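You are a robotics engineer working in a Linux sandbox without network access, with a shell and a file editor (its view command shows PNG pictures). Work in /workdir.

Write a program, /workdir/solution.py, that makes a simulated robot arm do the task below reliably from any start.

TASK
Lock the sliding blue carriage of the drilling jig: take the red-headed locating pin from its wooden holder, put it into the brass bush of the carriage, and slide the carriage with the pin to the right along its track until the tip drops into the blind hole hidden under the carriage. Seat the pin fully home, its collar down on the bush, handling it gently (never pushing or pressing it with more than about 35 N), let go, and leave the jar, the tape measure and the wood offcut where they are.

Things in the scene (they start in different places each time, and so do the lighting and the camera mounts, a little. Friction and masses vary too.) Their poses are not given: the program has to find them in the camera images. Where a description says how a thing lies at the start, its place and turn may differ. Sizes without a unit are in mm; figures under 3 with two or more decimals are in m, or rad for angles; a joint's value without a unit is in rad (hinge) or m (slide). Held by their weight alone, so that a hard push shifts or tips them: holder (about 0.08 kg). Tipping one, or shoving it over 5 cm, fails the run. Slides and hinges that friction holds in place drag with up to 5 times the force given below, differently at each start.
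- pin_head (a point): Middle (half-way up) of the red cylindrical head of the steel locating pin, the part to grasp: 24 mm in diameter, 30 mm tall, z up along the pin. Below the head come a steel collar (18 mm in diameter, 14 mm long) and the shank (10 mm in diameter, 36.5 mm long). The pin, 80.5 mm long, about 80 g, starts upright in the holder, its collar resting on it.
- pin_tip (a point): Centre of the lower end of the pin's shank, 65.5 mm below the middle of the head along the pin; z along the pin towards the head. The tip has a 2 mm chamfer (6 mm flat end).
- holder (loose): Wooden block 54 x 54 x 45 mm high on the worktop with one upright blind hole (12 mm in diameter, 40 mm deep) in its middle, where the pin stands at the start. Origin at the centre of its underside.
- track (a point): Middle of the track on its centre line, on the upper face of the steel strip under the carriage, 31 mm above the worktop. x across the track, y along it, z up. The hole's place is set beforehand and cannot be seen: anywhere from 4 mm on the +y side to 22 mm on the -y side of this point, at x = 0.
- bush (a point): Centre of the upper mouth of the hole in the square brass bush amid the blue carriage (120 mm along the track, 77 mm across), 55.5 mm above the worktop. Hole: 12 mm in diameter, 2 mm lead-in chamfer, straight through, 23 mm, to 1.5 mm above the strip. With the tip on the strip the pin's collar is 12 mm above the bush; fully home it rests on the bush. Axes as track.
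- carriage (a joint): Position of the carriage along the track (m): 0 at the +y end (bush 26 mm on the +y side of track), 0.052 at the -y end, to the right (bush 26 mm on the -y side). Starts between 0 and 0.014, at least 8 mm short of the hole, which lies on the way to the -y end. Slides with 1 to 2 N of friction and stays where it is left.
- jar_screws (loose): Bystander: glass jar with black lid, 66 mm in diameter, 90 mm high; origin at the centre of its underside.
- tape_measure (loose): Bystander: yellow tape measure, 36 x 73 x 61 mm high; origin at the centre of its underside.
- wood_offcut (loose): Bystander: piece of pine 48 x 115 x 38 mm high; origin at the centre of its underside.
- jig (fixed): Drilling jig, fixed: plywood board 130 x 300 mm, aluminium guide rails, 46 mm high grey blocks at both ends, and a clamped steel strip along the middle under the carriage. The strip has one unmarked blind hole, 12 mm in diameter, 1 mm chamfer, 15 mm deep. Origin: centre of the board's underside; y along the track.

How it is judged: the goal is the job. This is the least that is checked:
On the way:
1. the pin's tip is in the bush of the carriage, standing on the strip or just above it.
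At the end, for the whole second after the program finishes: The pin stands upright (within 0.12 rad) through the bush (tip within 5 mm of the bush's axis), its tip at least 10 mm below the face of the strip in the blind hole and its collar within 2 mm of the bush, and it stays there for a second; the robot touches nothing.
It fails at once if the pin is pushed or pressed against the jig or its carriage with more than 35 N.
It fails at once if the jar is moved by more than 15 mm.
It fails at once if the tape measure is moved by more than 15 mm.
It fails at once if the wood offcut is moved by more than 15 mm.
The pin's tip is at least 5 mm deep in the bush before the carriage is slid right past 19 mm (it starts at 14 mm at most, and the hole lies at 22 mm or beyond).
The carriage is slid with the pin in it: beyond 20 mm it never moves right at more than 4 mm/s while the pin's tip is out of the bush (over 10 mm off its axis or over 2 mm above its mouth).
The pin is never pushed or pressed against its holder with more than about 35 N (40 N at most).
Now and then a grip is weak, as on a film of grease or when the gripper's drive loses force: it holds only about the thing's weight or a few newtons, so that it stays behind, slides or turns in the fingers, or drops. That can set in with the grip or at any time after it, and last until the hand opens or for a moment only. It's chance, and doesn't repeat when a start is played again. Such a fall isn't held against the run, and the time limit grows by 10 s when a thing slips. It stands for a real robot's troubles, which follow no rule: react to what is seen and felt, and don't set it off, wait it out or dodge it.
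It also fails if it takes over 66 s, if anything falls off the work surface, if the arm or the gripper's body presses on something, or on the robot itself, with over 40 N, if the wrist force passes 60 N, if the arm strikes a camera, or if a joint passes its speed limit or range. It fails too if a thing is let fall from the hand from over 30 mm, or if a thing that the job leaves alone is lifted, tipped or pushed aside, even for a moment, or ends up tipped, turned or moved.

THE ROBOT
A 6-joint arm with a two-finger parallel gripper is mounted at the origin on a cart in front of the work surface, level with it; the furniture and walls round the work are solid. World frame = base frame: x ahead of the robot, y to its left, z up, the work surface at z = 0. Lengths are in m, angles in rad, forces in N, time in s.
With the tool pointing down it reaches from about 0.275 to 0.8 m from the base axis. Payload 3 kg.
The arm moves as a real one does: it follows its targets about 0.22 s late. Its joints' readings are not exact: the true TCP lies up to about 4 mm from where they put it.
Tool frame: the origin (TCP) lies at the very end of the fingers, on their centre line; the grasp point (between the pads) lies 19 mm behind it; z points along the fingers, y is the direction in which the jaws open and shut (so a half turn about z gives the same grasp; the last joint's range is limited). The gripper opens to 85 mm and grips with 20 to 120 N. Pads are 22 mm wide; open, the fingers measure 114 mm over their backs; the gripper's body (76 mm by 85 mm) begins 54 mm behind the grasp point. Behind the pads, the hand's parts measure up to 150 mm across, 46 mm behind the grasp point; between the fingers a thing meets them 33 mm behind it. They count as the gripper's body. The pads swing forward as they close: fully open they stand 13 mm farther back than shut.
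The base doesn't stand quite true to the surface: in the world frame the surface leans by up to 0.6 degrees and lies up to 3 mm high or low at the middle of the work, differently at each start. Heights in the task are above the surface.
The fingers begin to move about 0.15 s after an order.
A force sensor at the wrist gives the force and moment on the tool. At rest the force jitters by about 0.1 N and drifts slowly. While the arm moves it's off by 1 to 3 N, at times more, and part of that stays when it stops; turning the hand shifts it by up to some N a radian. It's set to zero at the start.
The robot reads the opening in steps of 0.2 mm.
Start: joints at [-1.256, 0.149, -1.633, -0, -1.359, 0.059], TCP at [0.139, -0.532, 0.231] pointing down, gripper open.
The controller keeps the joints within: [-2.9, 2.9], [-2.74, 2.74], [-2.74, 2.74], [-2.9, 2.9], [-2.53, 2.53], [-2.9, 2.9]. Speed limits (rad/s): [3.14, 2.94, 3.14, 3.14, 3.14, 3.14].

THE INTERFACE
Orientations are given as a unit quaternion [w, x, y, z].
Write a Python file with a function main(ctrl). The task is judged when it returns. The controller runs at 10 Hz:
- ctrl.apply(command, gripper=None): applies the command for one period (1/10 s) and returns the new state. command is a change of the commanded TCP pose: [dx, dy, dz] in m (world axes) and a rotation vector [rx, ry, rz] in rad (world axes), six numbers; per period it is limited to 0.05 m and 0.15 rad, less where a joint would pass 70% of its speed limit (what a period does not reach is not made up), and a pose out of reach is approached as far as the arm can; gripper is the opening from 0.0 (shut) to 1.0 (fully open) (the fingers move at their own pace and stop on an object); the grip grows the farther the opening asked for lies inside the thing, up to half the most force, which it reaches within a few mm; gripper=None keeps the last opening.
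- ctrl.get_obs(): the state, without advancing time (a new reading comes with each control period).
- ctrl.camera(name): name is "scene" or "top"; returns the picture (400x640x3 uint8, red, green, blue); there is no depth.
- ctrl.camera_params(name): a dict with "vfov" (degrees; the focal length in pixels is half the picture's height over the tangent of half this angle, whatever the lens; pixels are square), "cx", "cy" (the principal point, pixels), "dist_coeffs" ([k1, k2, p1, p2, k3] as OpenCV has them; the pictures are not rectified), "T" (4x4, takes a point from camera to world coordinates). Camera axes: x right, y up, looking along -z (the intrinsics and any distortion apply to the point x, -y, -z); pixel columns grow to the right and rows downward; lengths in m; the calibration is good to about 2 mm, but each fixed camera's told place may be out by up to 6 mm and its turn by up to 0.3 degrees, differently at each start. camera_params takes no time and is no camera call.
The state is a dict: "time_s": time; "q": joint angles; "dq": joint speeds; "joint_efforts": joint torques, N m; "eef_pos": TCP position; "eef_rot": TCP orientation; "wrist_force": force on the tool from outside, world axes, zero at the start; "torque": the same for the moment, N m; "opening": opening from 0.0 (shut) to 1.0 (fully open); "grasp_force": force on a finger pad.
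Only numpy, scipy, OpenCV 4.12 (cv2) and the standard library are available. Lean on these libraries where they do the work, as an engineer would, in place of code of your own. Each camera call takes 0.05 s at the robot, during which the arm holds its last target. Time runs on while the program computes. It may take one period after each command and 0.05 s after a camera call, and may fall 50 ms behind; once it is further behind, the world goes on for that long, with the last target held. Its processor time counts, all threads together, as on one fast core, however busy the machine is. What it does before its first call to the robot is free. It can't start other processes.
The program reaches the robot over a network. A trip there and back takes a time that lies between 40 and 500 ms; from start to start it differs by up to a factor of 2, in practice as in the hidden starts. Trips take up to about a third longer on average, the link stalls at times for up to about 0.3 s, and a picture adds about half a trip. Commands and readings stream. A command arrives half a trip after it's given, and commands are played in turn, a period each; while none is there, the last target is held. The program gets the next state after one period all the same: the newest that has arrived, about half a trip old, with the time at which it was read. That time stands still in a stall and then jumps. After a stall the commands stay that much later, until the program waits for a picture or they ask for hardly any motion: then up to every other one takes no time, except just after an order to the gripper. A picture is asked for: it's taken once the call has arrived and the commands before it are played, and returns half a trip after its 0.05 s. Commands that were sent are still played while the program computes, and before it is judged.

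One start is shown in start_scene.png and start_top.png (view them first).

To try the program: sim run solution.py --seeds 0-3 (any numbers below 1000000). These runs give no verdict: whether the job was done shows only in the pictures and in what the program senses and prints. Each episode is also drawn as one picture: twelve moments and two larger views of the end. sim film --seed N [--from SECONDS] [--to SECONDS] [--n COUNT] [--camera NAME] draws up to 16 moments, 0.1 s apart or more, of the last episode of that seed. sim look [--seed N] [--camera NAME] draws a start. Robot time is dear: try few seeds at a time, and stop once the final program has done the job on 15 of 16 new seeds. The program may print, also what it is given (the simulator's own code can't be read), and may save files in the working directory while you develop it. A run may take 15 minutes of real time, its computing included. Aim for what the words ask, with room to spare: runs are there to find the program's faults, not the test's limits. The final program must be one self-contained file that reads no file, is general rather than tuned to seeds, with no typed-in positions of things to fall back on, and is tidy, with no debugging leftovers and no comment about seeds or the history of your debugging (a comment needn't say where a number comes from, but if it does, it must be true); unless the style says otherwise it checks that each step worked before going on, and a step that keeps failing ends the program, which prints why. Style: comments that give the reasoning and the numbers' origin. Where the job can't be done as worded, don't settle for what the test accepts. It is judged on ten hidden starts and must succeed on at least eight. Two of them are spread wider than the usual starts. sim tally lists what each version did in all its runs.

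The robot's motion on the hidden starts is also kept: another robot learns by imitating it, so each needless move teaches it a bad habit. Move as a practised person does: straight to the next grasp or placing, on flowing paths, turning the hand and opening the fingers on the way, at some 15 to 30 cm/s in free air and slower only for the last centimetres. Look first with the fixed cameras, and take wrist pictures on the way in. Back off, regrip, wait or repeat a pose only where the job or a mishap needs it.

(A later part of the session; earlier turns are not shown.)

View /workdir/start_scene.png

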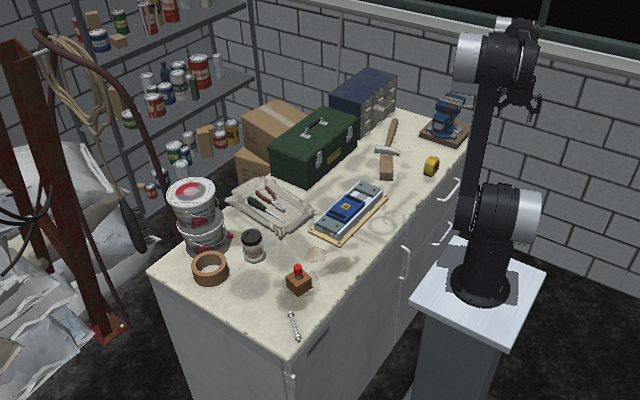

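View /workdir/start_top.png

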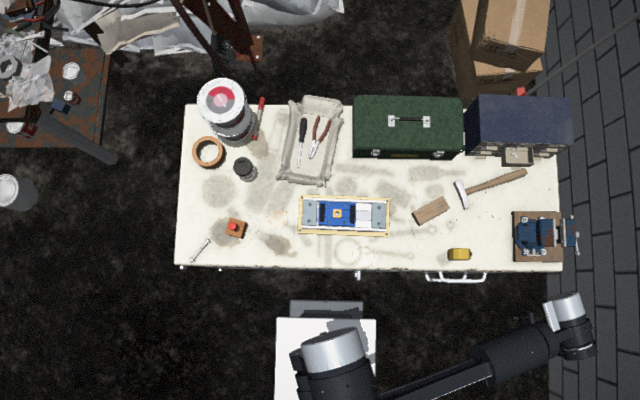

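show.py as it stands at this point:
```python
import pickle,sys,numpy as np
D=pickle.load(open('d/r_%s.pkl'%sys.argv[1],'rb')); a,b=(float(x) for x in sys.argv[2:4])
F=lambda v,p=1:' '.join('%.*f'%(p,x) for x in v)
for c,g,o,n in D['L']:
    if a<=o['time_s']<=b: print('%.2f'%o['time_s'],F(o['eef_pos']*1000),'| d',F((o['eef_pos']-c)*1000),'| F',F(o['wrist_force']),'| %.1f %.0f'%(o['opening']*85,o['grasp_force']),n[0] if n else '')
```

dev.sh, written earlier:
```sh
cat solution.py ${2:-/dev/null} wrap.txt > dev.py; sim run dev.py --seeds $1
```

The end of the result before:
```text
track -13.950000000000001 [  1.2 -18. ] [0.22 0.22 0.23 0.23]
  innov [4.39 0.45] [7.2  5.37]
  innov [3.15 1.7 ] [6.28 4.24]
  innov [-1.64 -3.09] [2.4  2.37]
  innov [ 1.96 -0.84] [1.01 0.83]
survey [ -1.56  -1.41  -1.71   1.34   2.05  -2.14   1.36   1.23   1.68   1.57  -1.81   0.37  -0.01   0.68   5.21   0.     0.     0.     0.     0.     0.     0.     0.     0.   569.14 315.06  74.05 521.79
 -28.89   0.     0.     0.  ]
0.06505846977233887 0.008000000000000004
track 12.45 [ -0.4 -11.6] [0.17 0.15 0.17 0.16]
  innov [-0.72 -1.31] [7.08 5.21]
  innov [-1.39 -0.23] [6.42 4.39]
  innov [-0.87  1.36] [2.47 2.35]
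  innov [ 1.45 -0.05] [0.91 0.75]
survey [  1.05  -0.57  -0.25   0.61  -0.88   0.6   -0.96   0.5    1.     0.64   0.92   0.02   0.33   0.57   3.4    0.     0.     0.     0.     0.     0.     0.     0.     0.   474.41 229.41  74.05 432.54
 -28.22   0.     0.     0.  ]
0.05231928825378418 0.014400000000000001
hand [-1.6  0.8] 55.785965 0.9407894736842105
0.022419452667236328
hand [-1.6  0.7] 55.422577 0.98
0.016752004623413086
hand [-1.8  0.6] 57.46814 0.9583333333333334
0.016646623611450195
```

```bash
cd /workdir; sh dev.sh 0-1
```

```text
seed 0: ran (14.42 s, 0.05 s of it while the program computed)
  peaks (forces smoothed over 0.04 s; joint_speed as a share of its limit): {'wrist_N': 9.18, 'joint_speed': 0.22}
  printed:
    track -14.15 [  1.6 -18.4] [0.21 0.21 0.24 0.22]
      innov [4.4  0.45] [7.2  5.37]
      innov [3.15 1.71] [6.28 4.24]
      innov [-1.65 -3.1 ] [2.4  2.37]
      innov [ 1.97 -0.83] [1.01 0.83]
    survey [ -1.56  -1.42  -1.73   1.35   2.06  -2.12   1.36   1.24   1.7    1.59  -1.81   0.36  -0.01   0.68   5.23   0.     0.     0.     0.     0.     0.     0.     0.     0.   569.17 315.05  74.05 521.79
     -28.92   0.     0.     0.  ]
    hand [2.7 0.8] 35.20976 0.8496732026143791
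      innov [ 0.7  -0.57] [1.38 1.26]
    grip delta [  0.85   2.69 -56.11] sag [-0.11 -0.45  0.66]
      innov [0.19 0.28] [0.63 0.65]
    insert delta [  0.4    0.08 -18.43] mouth 101.3964358067778 sag [ 0.15 -0.16  0.97] 10.4
    Stopped: the tip stands on the carriage
    LOG 79caa
seed 1: ran (24.98 s, 0.06 s of it while the program computed)
  peaks (forces smoothed over 0.04 s; joint_speed as a share of its limit): {'wrist_N': 38.27, 'joint_speed': 0.23}
  printed:
    track 12.45 [ -0.4 -11.6] [0.17 0.15 0.17 0.17]
      innov [-0.74 -1.3 ] [7.08 5.21]
      innov [-1.38 -0.23] [6.42 4.39]
      innov [-0.86  1.37] [2.47 2.35]
      innov [ 1.43 -0.06] [0.91 0.75]
    survey [  1.05  -0.56  -0.24   0.61  -0.88   0.59  -0.95   0.49   0.98   0.62   0.92   0.04   0.33   0.56   3.36   0.     0.     0.     0.     0.     0.     0.     0.     0.   474.4  229.41  74.05 432.55
     -28.19   0.     0.     0.  ]
    hand [-1.5  0.6] 54.224854 0.9671052631578947
      innov [-0.73  0.81] [1.34 1.24]
    grip delta [ -0.26  -2.47 -54.84] sag [-0.22 -0.35  0.62]
      innov [-0.1   0.57] [0.56 0.56]
    insert delta [  0.05  -0.49 -18.1 ] mouth 103.71737312963305 sag [ 0.16 -0.24  0.93] 9.9833
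    strip 0.32624947045600816 15.675
    dropped 19.375
    seat True 12.235146032910954 21.5833
    LOG a1022
seed 0 drawn, picture: /workdir/pics/film_5_0.png
seed 1 drawn, picture: /workdir/pics/film_5_1.png
2 run
```

```bash
cd /workdir; python3 show.py 79caa 10 15; echo; python3 show.py a1022 4.3 25
```

View /workdir/pics/film_5_1.png

```text
10.06 523.7 -25.9 123.4 | d 1.1 1.1 4.6 | F -0.2 0.6 -1.0 | 22.6 59 settle
10.17 523.3 -26.6 121.7 | d 0.7 0.3 2.9 | F -0.5 0.6 -1.2 | 22.6 59 settle
10.50 522.8 -27.2 119.7 | d 0.1 -0.2 1.1 | F -0.2 0.2 -0.9 | 22.6 59 insert
10.60 522.7 -27.3 119.5 | d -0.0 -0.3 2.6 | F -0.1 0.2 -0.8 | 22.6 59 insert
10.70 522.7 -27.3 119.4 | d -0.2 -0.4 5.7 | F -0.0 0.1 -0.8 | 22.6 59 insert
10.80 522.9 -27.3 118.8 | d -0.2 -0.4 9.1 | F -0.6 -0.2 -0.7 | 22.6 59 insert
10.89 523.0 -27.3 117.2 | d -0.1 -0.4 10.9 | F -0.1 -0.1 -0.7 | 22.6 59 insert
11.00 523.1 -27.3 114.1 | d 0.0 -0.4 9.3 | F -0.1 -0.0 -1.4 | 22.6 59 insert
11.10 523.0 -27.3 110.6 | d -0.0 -0.4 6.2 | F -0.4 -0.5 -1.3 | 22.6 59 insert
11.20 522.9 -27.3 107.8 | d -0.1 -0.4 3.4 | F -0.8 0.5 -1.5 | 22.6 59 lower
11.29 522.9 -27.3 106.3 | d -0.1 -0.4 1.8 | F -0.8 -0.1 -1.2 | 22.6 59 lower
11.38 523.0 -27.3 105.5 | d -0.0 -0.4 1.6 | F -0.6 -0.0 -1.2 | 22.6 59 lower
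11.49 523.1 -27.3 105.3 | d 0.1 -0.4 1.8 | F -0.5 0.1 -1.3 | 22.6 59 lower
11.60 523.2 -27.3 105.0 | d 0.1 -0.4 2.1 | F -0.5 0.1 -1.1 | 22.6 59 lower
11.68 523.2 -27.3 104.7 | d 0.1 -0.4 2.3 | F -0.4 -0.0 -0.8 | 22.6 59 lower
11.80 523.1 -27.3 104.2 | d 0.1 -0.4 2.2 | F -0.2 0.1 -0.9 | 22.6 59 lower
11.89 523.1 -27.3 103.7 | d 0.1 -0.4 2.3 | F -0.0 -0.2 -1.3 | 22.6 59 lower
11.99 523.1 -27.3 103.2 | d 0.1 -0.4 2.3 | F -0.1 0.1 -1.1 | 22.6 59 lower
12.10 523.1 -27.3 102.7 | d 0.1 -0.4 2.2 | F -0.2 -0.0 -1.3 | 22.6 59 lower
12.18 523.1 -27.3 102.3 | d 0.1 -0.4 2.3 | F -0.2 -0.0 -1.2 | 22.6 59 lower
12.30 523.1 -27.3 101.6 | d 0.1 -0.4 2.2 | F -0.5 0.3 -1.2 | 22.6 59 lower
12.38 523.1 -27.2 101.2 | d 0.0 -0.3 2.3 | F -0.6 0.3 -1.0 | 22.6 59 lower
12.50 523.1 -26.9 100.6 | d 0.0 -0.0 2.1 | F -0.2 0.3 -1.0 | 22.6 59 lower
12.60 523.1 -26.9 100.1 | d 0.0 -0.0 2.1 | F -0.0 0.3 -0.8 | 22.6 59 lower
12.70 523.1 -26.9 99.6 | d 0.1 -0.0 2.2 | F -0.2 -0.1 -0.4 | 22.6 59 lower
12.78 523.2 -26.9 99.3 | d 0.2 -0.1 2.4 | F -0.3 -0.0 0.7 | 22.6 59 lower
12.90 523.3 -26.9 98.9 | d 0.3 -0.1 2.4 | F -0.1 -0.4 2.4 | 22.6 59 lower
13.00 523.4 -26.9 98.5 | d 0.4 -0.0 1.4 | F -0.1 -1.1 4.6 | 22.6 59 lower

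4.37 471.2 190.9 122.4 | d -3.2 -38.0 11.5 | F 1.1 -0.0 1.9 | 55.0 0 reach_pin
4.47 471.9 205.8 118.7 | d -2.6 -23.6 7.8 | F 0.3 0.8 -0.2 | 55.0 0 reach_pin
4.57 472.9 216.7 115.5 | d -1.5 -12.7 4.6 | F 1.0 0.5 0.3 | 55.0 0 reach_pin
4.66 473.3 222.9 113.3 | d -1.1 -6.5 2.4 | F 0.8 0.1 -0.2 | 55.0 0 settle
4.78 473.6 226.8 111.9 | d -0.8 -2.6 1.1 | F 0.3 0.3 0.1 | 55.0 0 settle
5.17 474.2 229.2 111.4 | d -0.2 -0.1 1.1 | F 0.2 0.1 0.2 | 55.0 0 grip
5.25 474.3 229.1 111.4 | d 0.0 0.3 4.0 | F 0.1 0.4 -0.2 | 55.0 0 grip
5.38 474.5 229.0 111.4 | d 0.3 1.0 10.7 | F 0.1 0.2 -0.1 | 55.0 0 grip
5.47 474.7 229.1 111.1 | d 0.5 1.8 20.5 | F 0.0 0.2 0.2 | 55.0 0 grip
5.58 475.5 229.6 110.2 | d 1.4 2.6 31.2 | F 0.5 0.2 0.2 | 55.0 0 grip
5.65 476.8 230.3 108.6 | d 2.7 3.3 40.3 | F 0.4 0.2 -0.3 | 55.0 0 grip
5.77 477.5 230.7 101.4 | d 3.3 3.7 40.6 | F 0.4 0.7 0.3 | 55.0 0 grip
5.86 475.8 229.7 91.2 | d 1.6 2.8 34.3 | F 0.3 -0.0 0.4 | 55.0 0 grip
5.97 474.3 228.9 78.0 | d 0.1 1.9 22.0 | F -1.0 -0.1 -0.4 | 55.0 0 grip
6.07 473.8 228.6 69.4 | d -0.4 1.7 13.4 | F 0.7 -0.4 0.8 | 55.0 0 grip
6.17 473.5 228.4 62.3 | d -0.7 1.5 6.4 | F -0.1 0.2 -0.1 | 55.0 0 settle
6.28 473.5 228.3 58.8 | d -0.7 1.3 2.9 | F 0.1 0.3 -0.2 | 55.0 0 grip
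6.38 473.9 227.6 57.7 | d -0.3 0.7 1.7 | F -0.2 0.5 -0.1 | 55.0 0 grip
6.47 474.2 227.2 57.2 | d 0.1 0.2 1.3 | F 0.4 0.3 -0.1 | 55.0 0 grip
6.58 474.4 226.9 57.0 | d 0.2 -0.0 1.0 | F 0.1 0.5 0.1 | 45.5 0 grip
6.67 474.4 226.7 56.8 | d 0.2 -0.2 0.8 | F 0.3 0.3 -0.0 | 30.7 0 grip
6.78 474.4 226.7 56.8 | d 0.3 -0.2 0.9 | F 0.1 0.5 8.7 | 22.4 59 grip
6.85 474.4 226.7 56.8 | d 0.3 -0.2 0.5 | F 0.2 0.6 9.1 | 22.4 59 carry
6.94 474.4 226.7 56.8 | d 0.3 -0.3 -1.4 | F 0.2 0.7 9.0 | 22.4 59 carry
7.08 474.4 226.7 56.8 | d 0.3 -0.2 -6.0 | F 0.1 0.6 9.2 | 22.4 59 carry
7.18 474.4 226.7 56.8 | d 0.3 -0.2 -13.7 | F 0.1 0.5 9.0 | 22.4 59 carry
7.28 474.4 226.7 56.8 | d 0.3 -0.3 -24.4 | F 0.2 0.6 9.0 | 22.4 59 carry
7.36 474.4 226.7 56.8 | d 0.3 -0.2 -37.3 | F 1.0 1.2 8.5 | 22.4 59 carry
7.47 471.8 225.2 58.8 | d -2.3 -1.7 -49.1 | F 0.8 -0.1 -0.8 | 22.4 59 carry
7.58 469.9 224.2 67.6 | d -4.2 -2.4 -53.2 | F -0.6 -0.1 -1.6 | 22.4 59 carry
7.67 471.8 225.2 80.4 | d -1.9 1.2 -51.1 | F -0.2 -1.5 -1.2 | 22.4 59 carry
7.78 473.6 226.2 96.5 | d 0.9 8.4 -42.7 | F 0.1 -0.4 0.1 | 22.4 59 carry
7.88 474.1 226.4 110.2 | d 3.2 19.4 -33.6 | F -0.0 1.1 -1.0 | 22.4 59 carry
7.97 474.1 225.0 121.3 | d 5.8 33.7 -24.4 | F 0.9 1.0 -0.4 | 22.4 59 carry
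8.07 473.6 220.7 131.8 | d 8.6 49.7 -14.1 | F -1.1 1.2 -0.8 | 22.4 59 carry
8.18 475.0 213.6 142.0 | d 13.9 66.6 -4.0 | F 0.5 0.9 -0.6 | 22.4 59 carry
8.28 473.9 202.5 146.5 | d 17.0 81.7 0.5 | F -0.1 1.2 0.1 | 22.4 59 carry
8.38 469.5 184.9 146.9 | d 17.0 90.6 0.9 | F 0.2 0.6 0.9 | 22.4 59 carry
8.47 465.6 163.8 147.0 | d 17.3 96.0 1.6 | F 0.8 1.0 -2.4 | 22.4 59 carry
8.57 461.9 140.3 147.6 | d 17.9 98.2 4.1 | F 1.2 1.2 -1.5 | 22.4 59 carry
8.66 458.5 119.3 147.8 | d 18.3 100.4 8.0 | F -0.9 0.9 -1.6 | 22.4 59 carry
8.78 453.6 89.0 147.7 | d 16.4 89.3 13.0 | F 0.7 -0.1 -0.8 | 22.4 59 carry
8.88 448.8 63.1 146.7 | d 13.9 77.8 17.4 | F 0.1 -0.5 -0.7 | 22.4 59 carry
8.94 445.1 46.6 145.3 | d 11.9 70.7 20.5 | F -0.9 0.4 -1.9 | 22.4 59 carry
9.08 439.5 15.5 140.1 | d 7.0 44.7 18.1 | F 0.4 -0.8 -1.0 | 22.4 59 carry
9.18 436.6 -0.6 135.8 | d 4.5 30.4 14.8 | F 0.5 0.3 -0.8 | 22.4 59 carry
9.28 434.3 -14.0 131.2 | d 2.1 17.1 10.3 | F -0.0 0.3 -0.7 | 22.4 59 carry
9.38 433.6 -22.8 127.9 | d 1.5 8.3 7.0 | F -0.4 -0.9 -1.1 | 22.4 59 settle
9.47 433.2 -27.7 125.9 | d 1.0 3.4 5.0 | F -0.1 -0.1 -1.1 | 22.4 59 settle
9.56 433.1 -29.7 125.1 | d 0.9 1.4 4.2 | F 0.4 0.5 -0.6 | 22.4 59 settle
9.68 433.1 -30.8 124.3 | d 0.9 0.3 3.5 | F 0.5 0.3 -0.7 | 22.4 59 settle
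10.07 432.3 -31.4 121.7 | d 0.1 -0.3 1.1 | F 0.2 0.1 -0.8 | 22.4 59 insert
10.18 432.2 -31.4 121.6 | d 0.1 -0.2 2.6 | F 0.1 0.3 -0.7 | 22.4 59 insert
10.28 432.2 -31.5 121.5 | d 0.1 -0.0 5.7 | F 0.3 0.1 -0.8 | 22.4 59 insert
10.38 432.3 -31.5 121.1 | d 0.1 0.0 9.3 | F 0.3 0.1 -0.6 | 22.4 59 insert
10.49 432.3 -31.6 119.8 | d 0.2 -0.0 11.1 | F 0.6 0.1 -0.7 | 22.4 59 insert
10.58 432.3 -31.7 117.7 | d 0.1 -0.1 10.6 | F 0.4 0.5 -0.8 | 22.4 59 insert
10.69 432.2 -31.9 114.4 | d 0.1 -0.3 7.6 | F 0.1 -0.3 -0.7 | 22.4 59 insert
10.78 432.2 -32.0 111.6 | d 0.0 -0.3 4.8 | F 0.3 1.0 -1.0 | 22.4 59 lower
10.88 432.1 -32.0 109.3 | d -0.1 -0.4 2.5 | F 0.3 0.1 -0.9 | 22.4 59 lower
10.99 432.1 -32.0 108.0 | d -0.1 -0.4 1.7 | F 0.4 0.1 -0.8 | 22.4 59 lower
11.07 432.2 -32.0 107.7 | d 0.0 -0.4 1.9 | F 0.2 0.3 -0.7 | 22.4 59 lower
11.18 432.3 -32.0 107.5 | d 0.1 -0.4 2.2 | F 0.2 0.2 -0.8 | 22.4 59 lower
11.28 432.3 -32.0 107.3 | d 0.2 -0.4 2.4 | F 0.3 0.2 -0.7 | 22.4 59 lower
11.38 432.3 -32.0 106.8 | d 0.1 -0.4 2.5 | F 0.4 0.2 -0.7 | 22.4 59 lower
11.48 432.3 -32.0 106.3 | d 0.1 -0.4 2.4 | F 0.3 0.1 -0.8 | 22.4 59 lower
11.57 432.3 -32.0 105.8 | d 0.1 -0.4 2.5 | F 0.3 0.1 -0.8 | 22.4 59 lower
11.68 432.2 -32.0 105.3 | d 0.1 -0.4 2.4 | F 0.1 -0.1 -0.9 | 22.4 59 lower
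11.76 432.2 -32.0 104.9 | d 0.1 -0.4 2.5 | F 0.4 0.1 -0.8 | 22.4 59 lower
11.87 432.3 -32.0 104.4 | d 0.1 -0.4 2.4 | F 0.0 0.1 -0.7 | 22.4 59 lower
11.98 432.2 -32.0 103.9 | d 0.1 -0.4 2.4 | F 0.4 -0.2 -0.9 | 22.4 59 lower
12.08 432.2 -32.0 103.4 | d 0.1 -0.4 2.4 | F 0.4 -0.0 -1.0 | 22.4 59 lower
12.18 432.2 -32.0 103.0 | d 0.1 -0.4 2.5 | F 0.1 0.1 -0.7 | 22.4 59 lower
12.27 432.3 -32.0 102.6 | d 0.1 -0.4 2.5 | F 0.2 0.3 -0.9 | 22.4 59 lower
12.39 432.3 -32.0 102.0 | d 0.2 -0.4 2.3 | F 0.7 -0.1 -0.5 | 22.4 59 lower
12.48 432.4 -32.0 101.5 | d 0.2 -0.4 2.4 | F 0.4 0.1 -0.2 | 22.4 59 lower
12.59 432.4 -31.7 101.0 | d 0.2 -0.1 2.4 | F 1.0 0.1 -0.1 | 22.4 59 lower
12.67 432.4 -31.6 100.7 | d 0.2 -0.0 2.5 | F 1.0 -0.2 0.3 | 22.4 59 lower
12.79 432.4 -31.6 100.1 | d 0.2 -0.0 2.4 | F 1.0 -0.3 0.2 | 22.4 59 lower
12.88 432.4 -31.7 99.7 | d 0.2 -0.1 2.4 | F 1.4 -0.3 0.2 | 22.4 59 lower
12.97 432.4 -31.7 99.2 | d 0.2 -0.1 2.5 | F 1.7 -0.4 0.3 | 22.4 59 lower
13.07 432.4 -31.7 98.8 | d 0.2 -0.0 2.5 | F 1.6 -0.2 0.4 | 22.4 59 lower
13.18 432.4 -31.7 98.3 | d 0.2 -0.1 2.5 | F 1.7 -0.3 0.4 | 22.4 59 lower
13.28 432.4 -31.7 97.8 | d 0.2 -0.1 2.4 | F 2.0 -0.3 0.4 | 22.4 59 lower
13.37 432.3 -31.7 97.4 | d 0.1 -0.0 2.5 | F 2.1 -0.4 0.6 | 22.4 59 lower
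13.48 432.3 -31.7 96.8 | d 0.1 -0.0 2.4 | F 2.0 -0.7 0.6 | 22.4 59 lower
13.58 432.3 -31.7 96.4 | d 0.0 -0.0 2.4 | F 1.9 -0.6 0.5 | 22.4 59 lower
13.67 432.3 -31.7 95.9 | d -0.0 0.0 5.0 | F 2.5 -0.5 0.5 | 22.4 59 lower
13.78 432.3 -31.7 95.4 | d -0.1 0.0 7.5 | F 2.2 -0.6 0.4 | 22.4 59 lower
13.88 432.4 -31.7 94.8 | d -0.1 0.0 9.9 | F 2.2 -0.8 0.4 | 22.4 59 lower
13.96 432.4 -31.7 93.7 | d -0.1 0.1 10.4 | F 1.6 -0.2 0.5 | 22.4 59 lower
14.08 432.4 -31.7 90.8 | d -0.1 0.1 7.5 | F 2.2 -0.6 0.5 | 22.4 59 lower
14.18 432.4 -31.7 88.0 | d -0.2 0.1 4.7 | F 2.8 -0.9 0.9 | 22.4 59 lower
14.28 432.4 -31.7 85.7 | d -0.3 0.2 2.4 | F 1.7 -0.7 0.5 | 22.4 59 lower
14.38 432.4 -31.7 84.5 | d -0.3 0.2 1.7 | F 1.6 -0.7 0.4 | 22.4 59 lower
14.47 432.4 -31.7 84.1 | d -0.2 0.2 1.8 | F 1.3 -0.4 -0.0 | 22.4 59 lower
14.57 432.5 -31.7 83.9 | d -0.2 0.2 2.1 | F 1.0 -0.4 -0.1 | 22.4 59 lower
14.68 432.5 -31.7 83.6 | d -0.2 0.2 2.3 | F 1.0 -0.3 -0.3 | 22.4 59 lower
14.78 432.5 -32.0 83.1 | d -0.2 -0.2 2.4 | F 0.9 0.2 -0.7 | 22.4 59 lower
14.88 432.5 -32.1 82.7 | d -0.2 -0.3 2.4 | F 0.6 0.2 -0.5 | 22.4 59 lower
14.97 432.5 -32.1 82.2 | d -0.2 -0.3 2.4 | F 0.2 0.2 -0.5 | 22.4 59 lower
15.08 432.5 -32.2 81.7 | d -0.2 -0.3 2.4 | F 0.2 -0.0 -0.6 | 22.4 59 lower
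15.18 432.5 -32.1 81.2 | d -0.1 -0.3 2.4 | F 0.1 -0.0 -0.9 | 22.4 59 lower
15.29 432.6 -32.1 80.7 | d -0.1 -0.3 2.4 | F 0.0 0.2 -0.9 | 22.4 59 lower
15.38 432.6 -32.2 80.2 | d -0.0 -0.3 2.4 | F 0.4 -0.1 -0.7 | 22.4 59 lower
15.47 432.7 -32.1 79.8 | d -0.0 -0.3 2.5 | F 0.1 -0.0 0.1 | 22.4 59 lower
15.53 432.7 -32.2 79.7 | d 0.1 -0.3 2.8 | F -0.7 -0.1 6.6 | 22.4 60 lower
15.68 432.9 -32.2 79.5 | d 0.2 -0.3 1.6 | F -2.3 -0.5 14.5 | 22.4 60 lower
15.78 433.0 -32.2 79.4 | d 0.3 -0.2 1.5 | F -3.4 -0.8 20.6 | 22.4 61 slide
15.87 433.1 -32.5 79.4 | d 0.6 0.0 1.3 | F -3.9 0.4 23.4 | 22.4 61 slide
15.97 433.1 -32.4 79.4 | d 0.6 0.7 1.1 | F -3.9 0.7 23.7 | 22.4 62 slide
16.08 433.1 -32.5 79.4 | d 0.6 1.5 0.9 | F -3.9 0.6 23.7 | 22.4 62 slide
16.18 433.2 -32.4 79.4 | d 0.7 2.4 0.8 | F -3.9 0.6 23.7 | 22.4 62 slide
16.27 433.1 -32.4 79.4 | d 0.6 3.3 0.6 | F -3.9 0.8 23.7 | 22.4 62 slide
16.37 433.2 -32.7 79.4 | d 0.7 4.0 0.4 | F -2.7 2.5 23.2 | 22.4 61 slide
16.48 433.2 -33.4 79.4 | d 0.5 4.2 0.3 | F -0.2 4.6 22.1 | 22.4 61 slide
16.59 433.1 -34.1 79.4 | d 0.3 4.3 0.1 | F 1.7 8.7 22.1 | 22.4 61 slide
16.68 433.2 -34.6 79.4 | d 0.0 4.7 -0.0 | F 3.4 10.9 22.0 | 22.4 61 slide
16.78 433.3 -35.4 79.4 | d -0.4 4.8 -0.2 | F 3.5 10.7 21.5 | 22.4 61 slide
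16.88 433.4 -36.2 79.4 | d -0.8 4.7 -0.3 | F 5.1 10.9 21.1 | 22.4 61 slide
16.98 433.5 -37.0 79.4 | d -1.2 4.7 -0.4 | F 6.1 11.2 20.9 | 22.4 61 slide
17.08 433.5 -37.9 79.5 | d -1.7 4.7 -0.5 | F 7.6 11.4 19.9 | 22.4 61 slide
17.19 433.7 -38.7 79.5 | d -2.0 4.6 -0.6 | F 7.3 11.6 16.6 | 22.4 60 slide
17.28 434.1 -39.5 79.5 | d -2.2 4.6 -0.7 | F 4.6 10.5 19.0 | 22.4 61 slide
17.38 434.4 -40.4 79.4 | d -2.4 4.6 -0.8 | F 2.0 9.7 19.8 | 22.4 61 slide
17.48 434.8 -41.2 79.4 | d -2.4 4.6 -1.0 | F 0.4 10.1 21.5 | 22.4 61 slide
17.57 435.1 -42.0 79.4 | d -2.3 4.7 -1.2 | F -1.3 9.8 22.0 | 22.4 61 slide
17.68 435.6 -42.9 79.3 | d -2.1 4.6 -1.4 | F -2.6 9.2 21.8 | 22.4 61 slide
17.79 435.9 -43.8 79.2 | d -1.9 4.6 -1.6 | F -2.4 9.0 20.3 | 22.4 61 slide
17.85 436.1 -44.3 79.1 | d -1.9 4.9 -1.8 | F -1.8 9.0 18.8 | 22.4 61 slide
17.97 436.1 -45.4 78.8 | d -2.1 4.8 -2.3 | F 1.9 6.1 2.5 | 22.4 59 slide
18.07 435.9 -46.4 78.2 | d -2.5 3.7 -2.4 | F 5.7 7.1 4.3 | 22.4 59 slide
18.18 436.1 -47.3 78.2 | d -2.6 2.9 -2.4 | F 4.6 6.9 1.8 | 22.4 59 slide
18.28 436.3 -48.2 78.2 | d -2.8 2.0 -2.0 | F 4.7 6.9 1.3 | 22.4 59 slide
18.38 436.4 -48.7 78.2 | d -3.0 1.4 -1.6 | F 4.1 6.7 2.6 | 22.4 59 slide
18.49 436.6 -49.1 78.1 | d -3.1 1.0 -1.3 | F 2.6 6.4 3.4 | 22.4 59 slide
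18.58 436.6 -49.2 77.9 | d -3.3 1.0 -1.5 | F 2.7 6.4 3.1 | 22.4 59 slide
18.69 436.7 -49.2 77.5 | d -3.4 1.0 -1.5 | F 2.9 6.2 3.1 | 22.4 59 slide
18.78 436.7 -49.2 77.1 | d -3.5 0.9 -1.4 | F 2.6 6.6 2.9 | 22.4 59 slide
18.89 436.8 -49.2 76.8 | d -3.7 0.9 -1.3 | F 2.6 6.2 2.8 | 22.4 59 slide
18.98 436.8 -49.2 76.5 | d -3.8 0.9 -1.2 | F 2.7 6.4 2.6 | 22.4 59 slide
19.09 436.8 -49.2 76.2 | d -4.0 0.8 -1.1 | F 3.2 6.3 2.5 | 22.4 59 slide
19.18 436.8 -49.2 75.9 | d -4.2 0.8 -1.0 | F 3.3 6.5 2.7 | 22.4 59 slide
19.27 436.7 -49.2 75.6 | d -4.5 0.7 -0.9 | F 4.0 6.7 2.7 | 22.4 59 slide
19.38 436.8 -49.2 75.2 | d -4.7 0.6 -0.9 | F 2.9 6.3 2.2 | 22.4 59 slide
19.48 436.9 -49.2 74.7 | d -4.8 0.3 1.6 | F 2.9 6.4 2.1 | 22.4 59 lower
19.57 436.8 -49.2 74.2 | d -4.9 0.0 4.1 | F 2.8 6.4 2.1 | 22.4 59 lower
19.69 436.9 -49.2 73.5 | d -5.0 -0.3 3.9 | F 2.0 6.2 2.3 | 22.4 59 lower
19.78 437.1 -49.2 72.4 | d -4.9 -0.7 2.8 | F 1.2 5.6 2.2 | 22.4 59 lower
19.88 437.4 -49.2 70.7 | d -4.6 -1.0 1.2 | F -0.8 6.3 2.5 | 22.4 59 lower
19.98 437.6 -49.2 69.2 | d -4.4 -1.3 0.1 | F -2.6 6.5 2.7 | 22.4 59 lower
20.07 437.7 -49.2 68.3 | d -4.2 -1.7 -0.2 | F -3.0 6.5 2.8 | 22.4 59 lower
20.18 437.8 -49.2 67.9 | d -3.9 -2.0 -0.1 | F -3.2 6.6 3.0 | 22.4 59 lower
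20.27 437.8 -49.2 67.8 | d -3.7 -2.3 0.3 | F -4.1 7.0 7.7 | 22.4 60 lower
20.38 437.9 -49.3 67.7 | d -3.5 -2.6 0.2 | F -5.3 6.6 11.2 | 22.4 60 lower
20.48 437.9 -49.3 67.7 | d -3.2 -2.9 0.1 | F -6.8 6.5 14.1 | 22.4 60 lower
20.55 437.9 -49.3 67.6 | d -2.9 -3.1 0.1 | F -7.7 6.3 16.2 | 22.4 61 lower
20.68 437.9 -49.3 67.6 | d -2.6 -3.3 0.1 | F -8.8 6.0 17.3 | 22.4 61 lower
20.78 438.0 -49.3 67.6 | d -2.3 -3.5 0.1 | F -9.3 5.8 17.6 | 22.4 61 lower
20.88 438.0 -49.3 67.6 | d -2.0 -3.7 0.1 | F -9.5 5.8 17.6 | 22.4 61 lower
20.98 438.0 -49.3 67.6 | d -1.7 -3.9 0.1 | F -9.6 5.9 17.7 | 22.4 61 lower
21.09 438.0 -49.3 67.6 | d -1.4 -4.0 0.1 | F -9.6 5.8 17.5 | 22.4 61 lower
21.18 438.0 -49.3 67.6 | d -1.1 -4.2 0.1 | F -9.6 5.7 17.5 | 22.4 61 lower
21.28 438.0 -49.3 67.5 | d -0.8 -4.4 -0.0 | F -8.8 6.2 23.9 | 22.4 61 lower
21.38 438.0 -49.3 67.4 | d -0.5 -4.6 -0.1 | F -8.2 6.2 26.7 | 22.4 62 lower
21.48 438.0 -49.3 67.4 | d -0.2 -4.8 -0.1 | F -8.4 6.5 30.0 | 22.4 62 lower
21.58 437.9 -49.2 67.3 | d 0.0 -4.9 -0.2 | F -8.3 2.8 34.2 | 22.4 63 lower
21.68 437.9 -49.1 67.3 | d -0.0 -4.7 -0.2 | F -7.4 0.4 36.8 | 22.4 63 
21.77 437.9 -49.0 67.3 | d -0.0 -4.7 -0.2 | F -7.9 -1.0 36.9 | 22.4 63 
21.88 437.8 -48.9 67.3 | d -0.1 -4.6 -0.2 | F -6.1 -1.4 34.4 | 22.4 63 
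21.98 437.5 -48.7 66.5 | d -0.4 -4.4 -1.0 | F 0.5 -0.5 1.2 | 28.2 0 
22.08 436.3 -48.3 65.0 | d -1.6 -4.0 -3.0 | F 0.3 0.2 -0.0 | 42.9 0 
22.18 436.3 -47.2 64.9 | d -1.6 -2.9 -6.1 | F 0.0 0.4 -0.3 | 54.7 0 
22.26 436.7 -46.4 65.6 | d -1.2 -2.1 -12.5 | F 0.7 0.3 0.2 | 55.0 0 
22.39 437.6 -45.3 67.2 | d -0.3 -1.0 -21.8 | F 0.2 0.3 -0.0 | 55.0 0 
22.49 438.4 -44.9 68.8 | d 0.5 -0.6 -33.7 | F 0.3 -0.2 0.3 | 55.0 0 
22.57 437.1 -44.7 71.2 | d -0.8 -0.4 -44.8 | F 0.9 0.8 0.0 | 55.0 0 
22.68 434.3 -44.5 76.6 | d -3.6 -0.2 -50.3 | F 0.4 -0.3 -0.4 | 55.0 0 
22.77 435.5 -44.5 87.6 | d -2.4 -0.2 -46.3 | F 0.8 0.1 0.6 | 55.0 0 
22.88 437.4 -44.6 102.3 | d -0.5 -0.3 -34.7 | F 0.3 0.5 0.0 | 55.0 0 
22.99 438.1 -44.6 115.9 | d 0.2 -0.3 -21.6 | F 1.1 0.3 0.7 | 55.0 0 
23.09 438.3 -44.6 125.8 | d 0.4 -0.3 -11.7 | F -0.0 1.1 -0.8 | 55.0 0 settle
23.18 438.3 -44.6 131.8 | d 0.4 -0.3 -5.7 | F 0.8 0.3 0.3 | 55.0 0 settle
23.28 438.2 -44.6 135.3 | d 0.2 -0.3 -2.2 | F -0.1 0.5 0.5 | 55.0 0 settle
```

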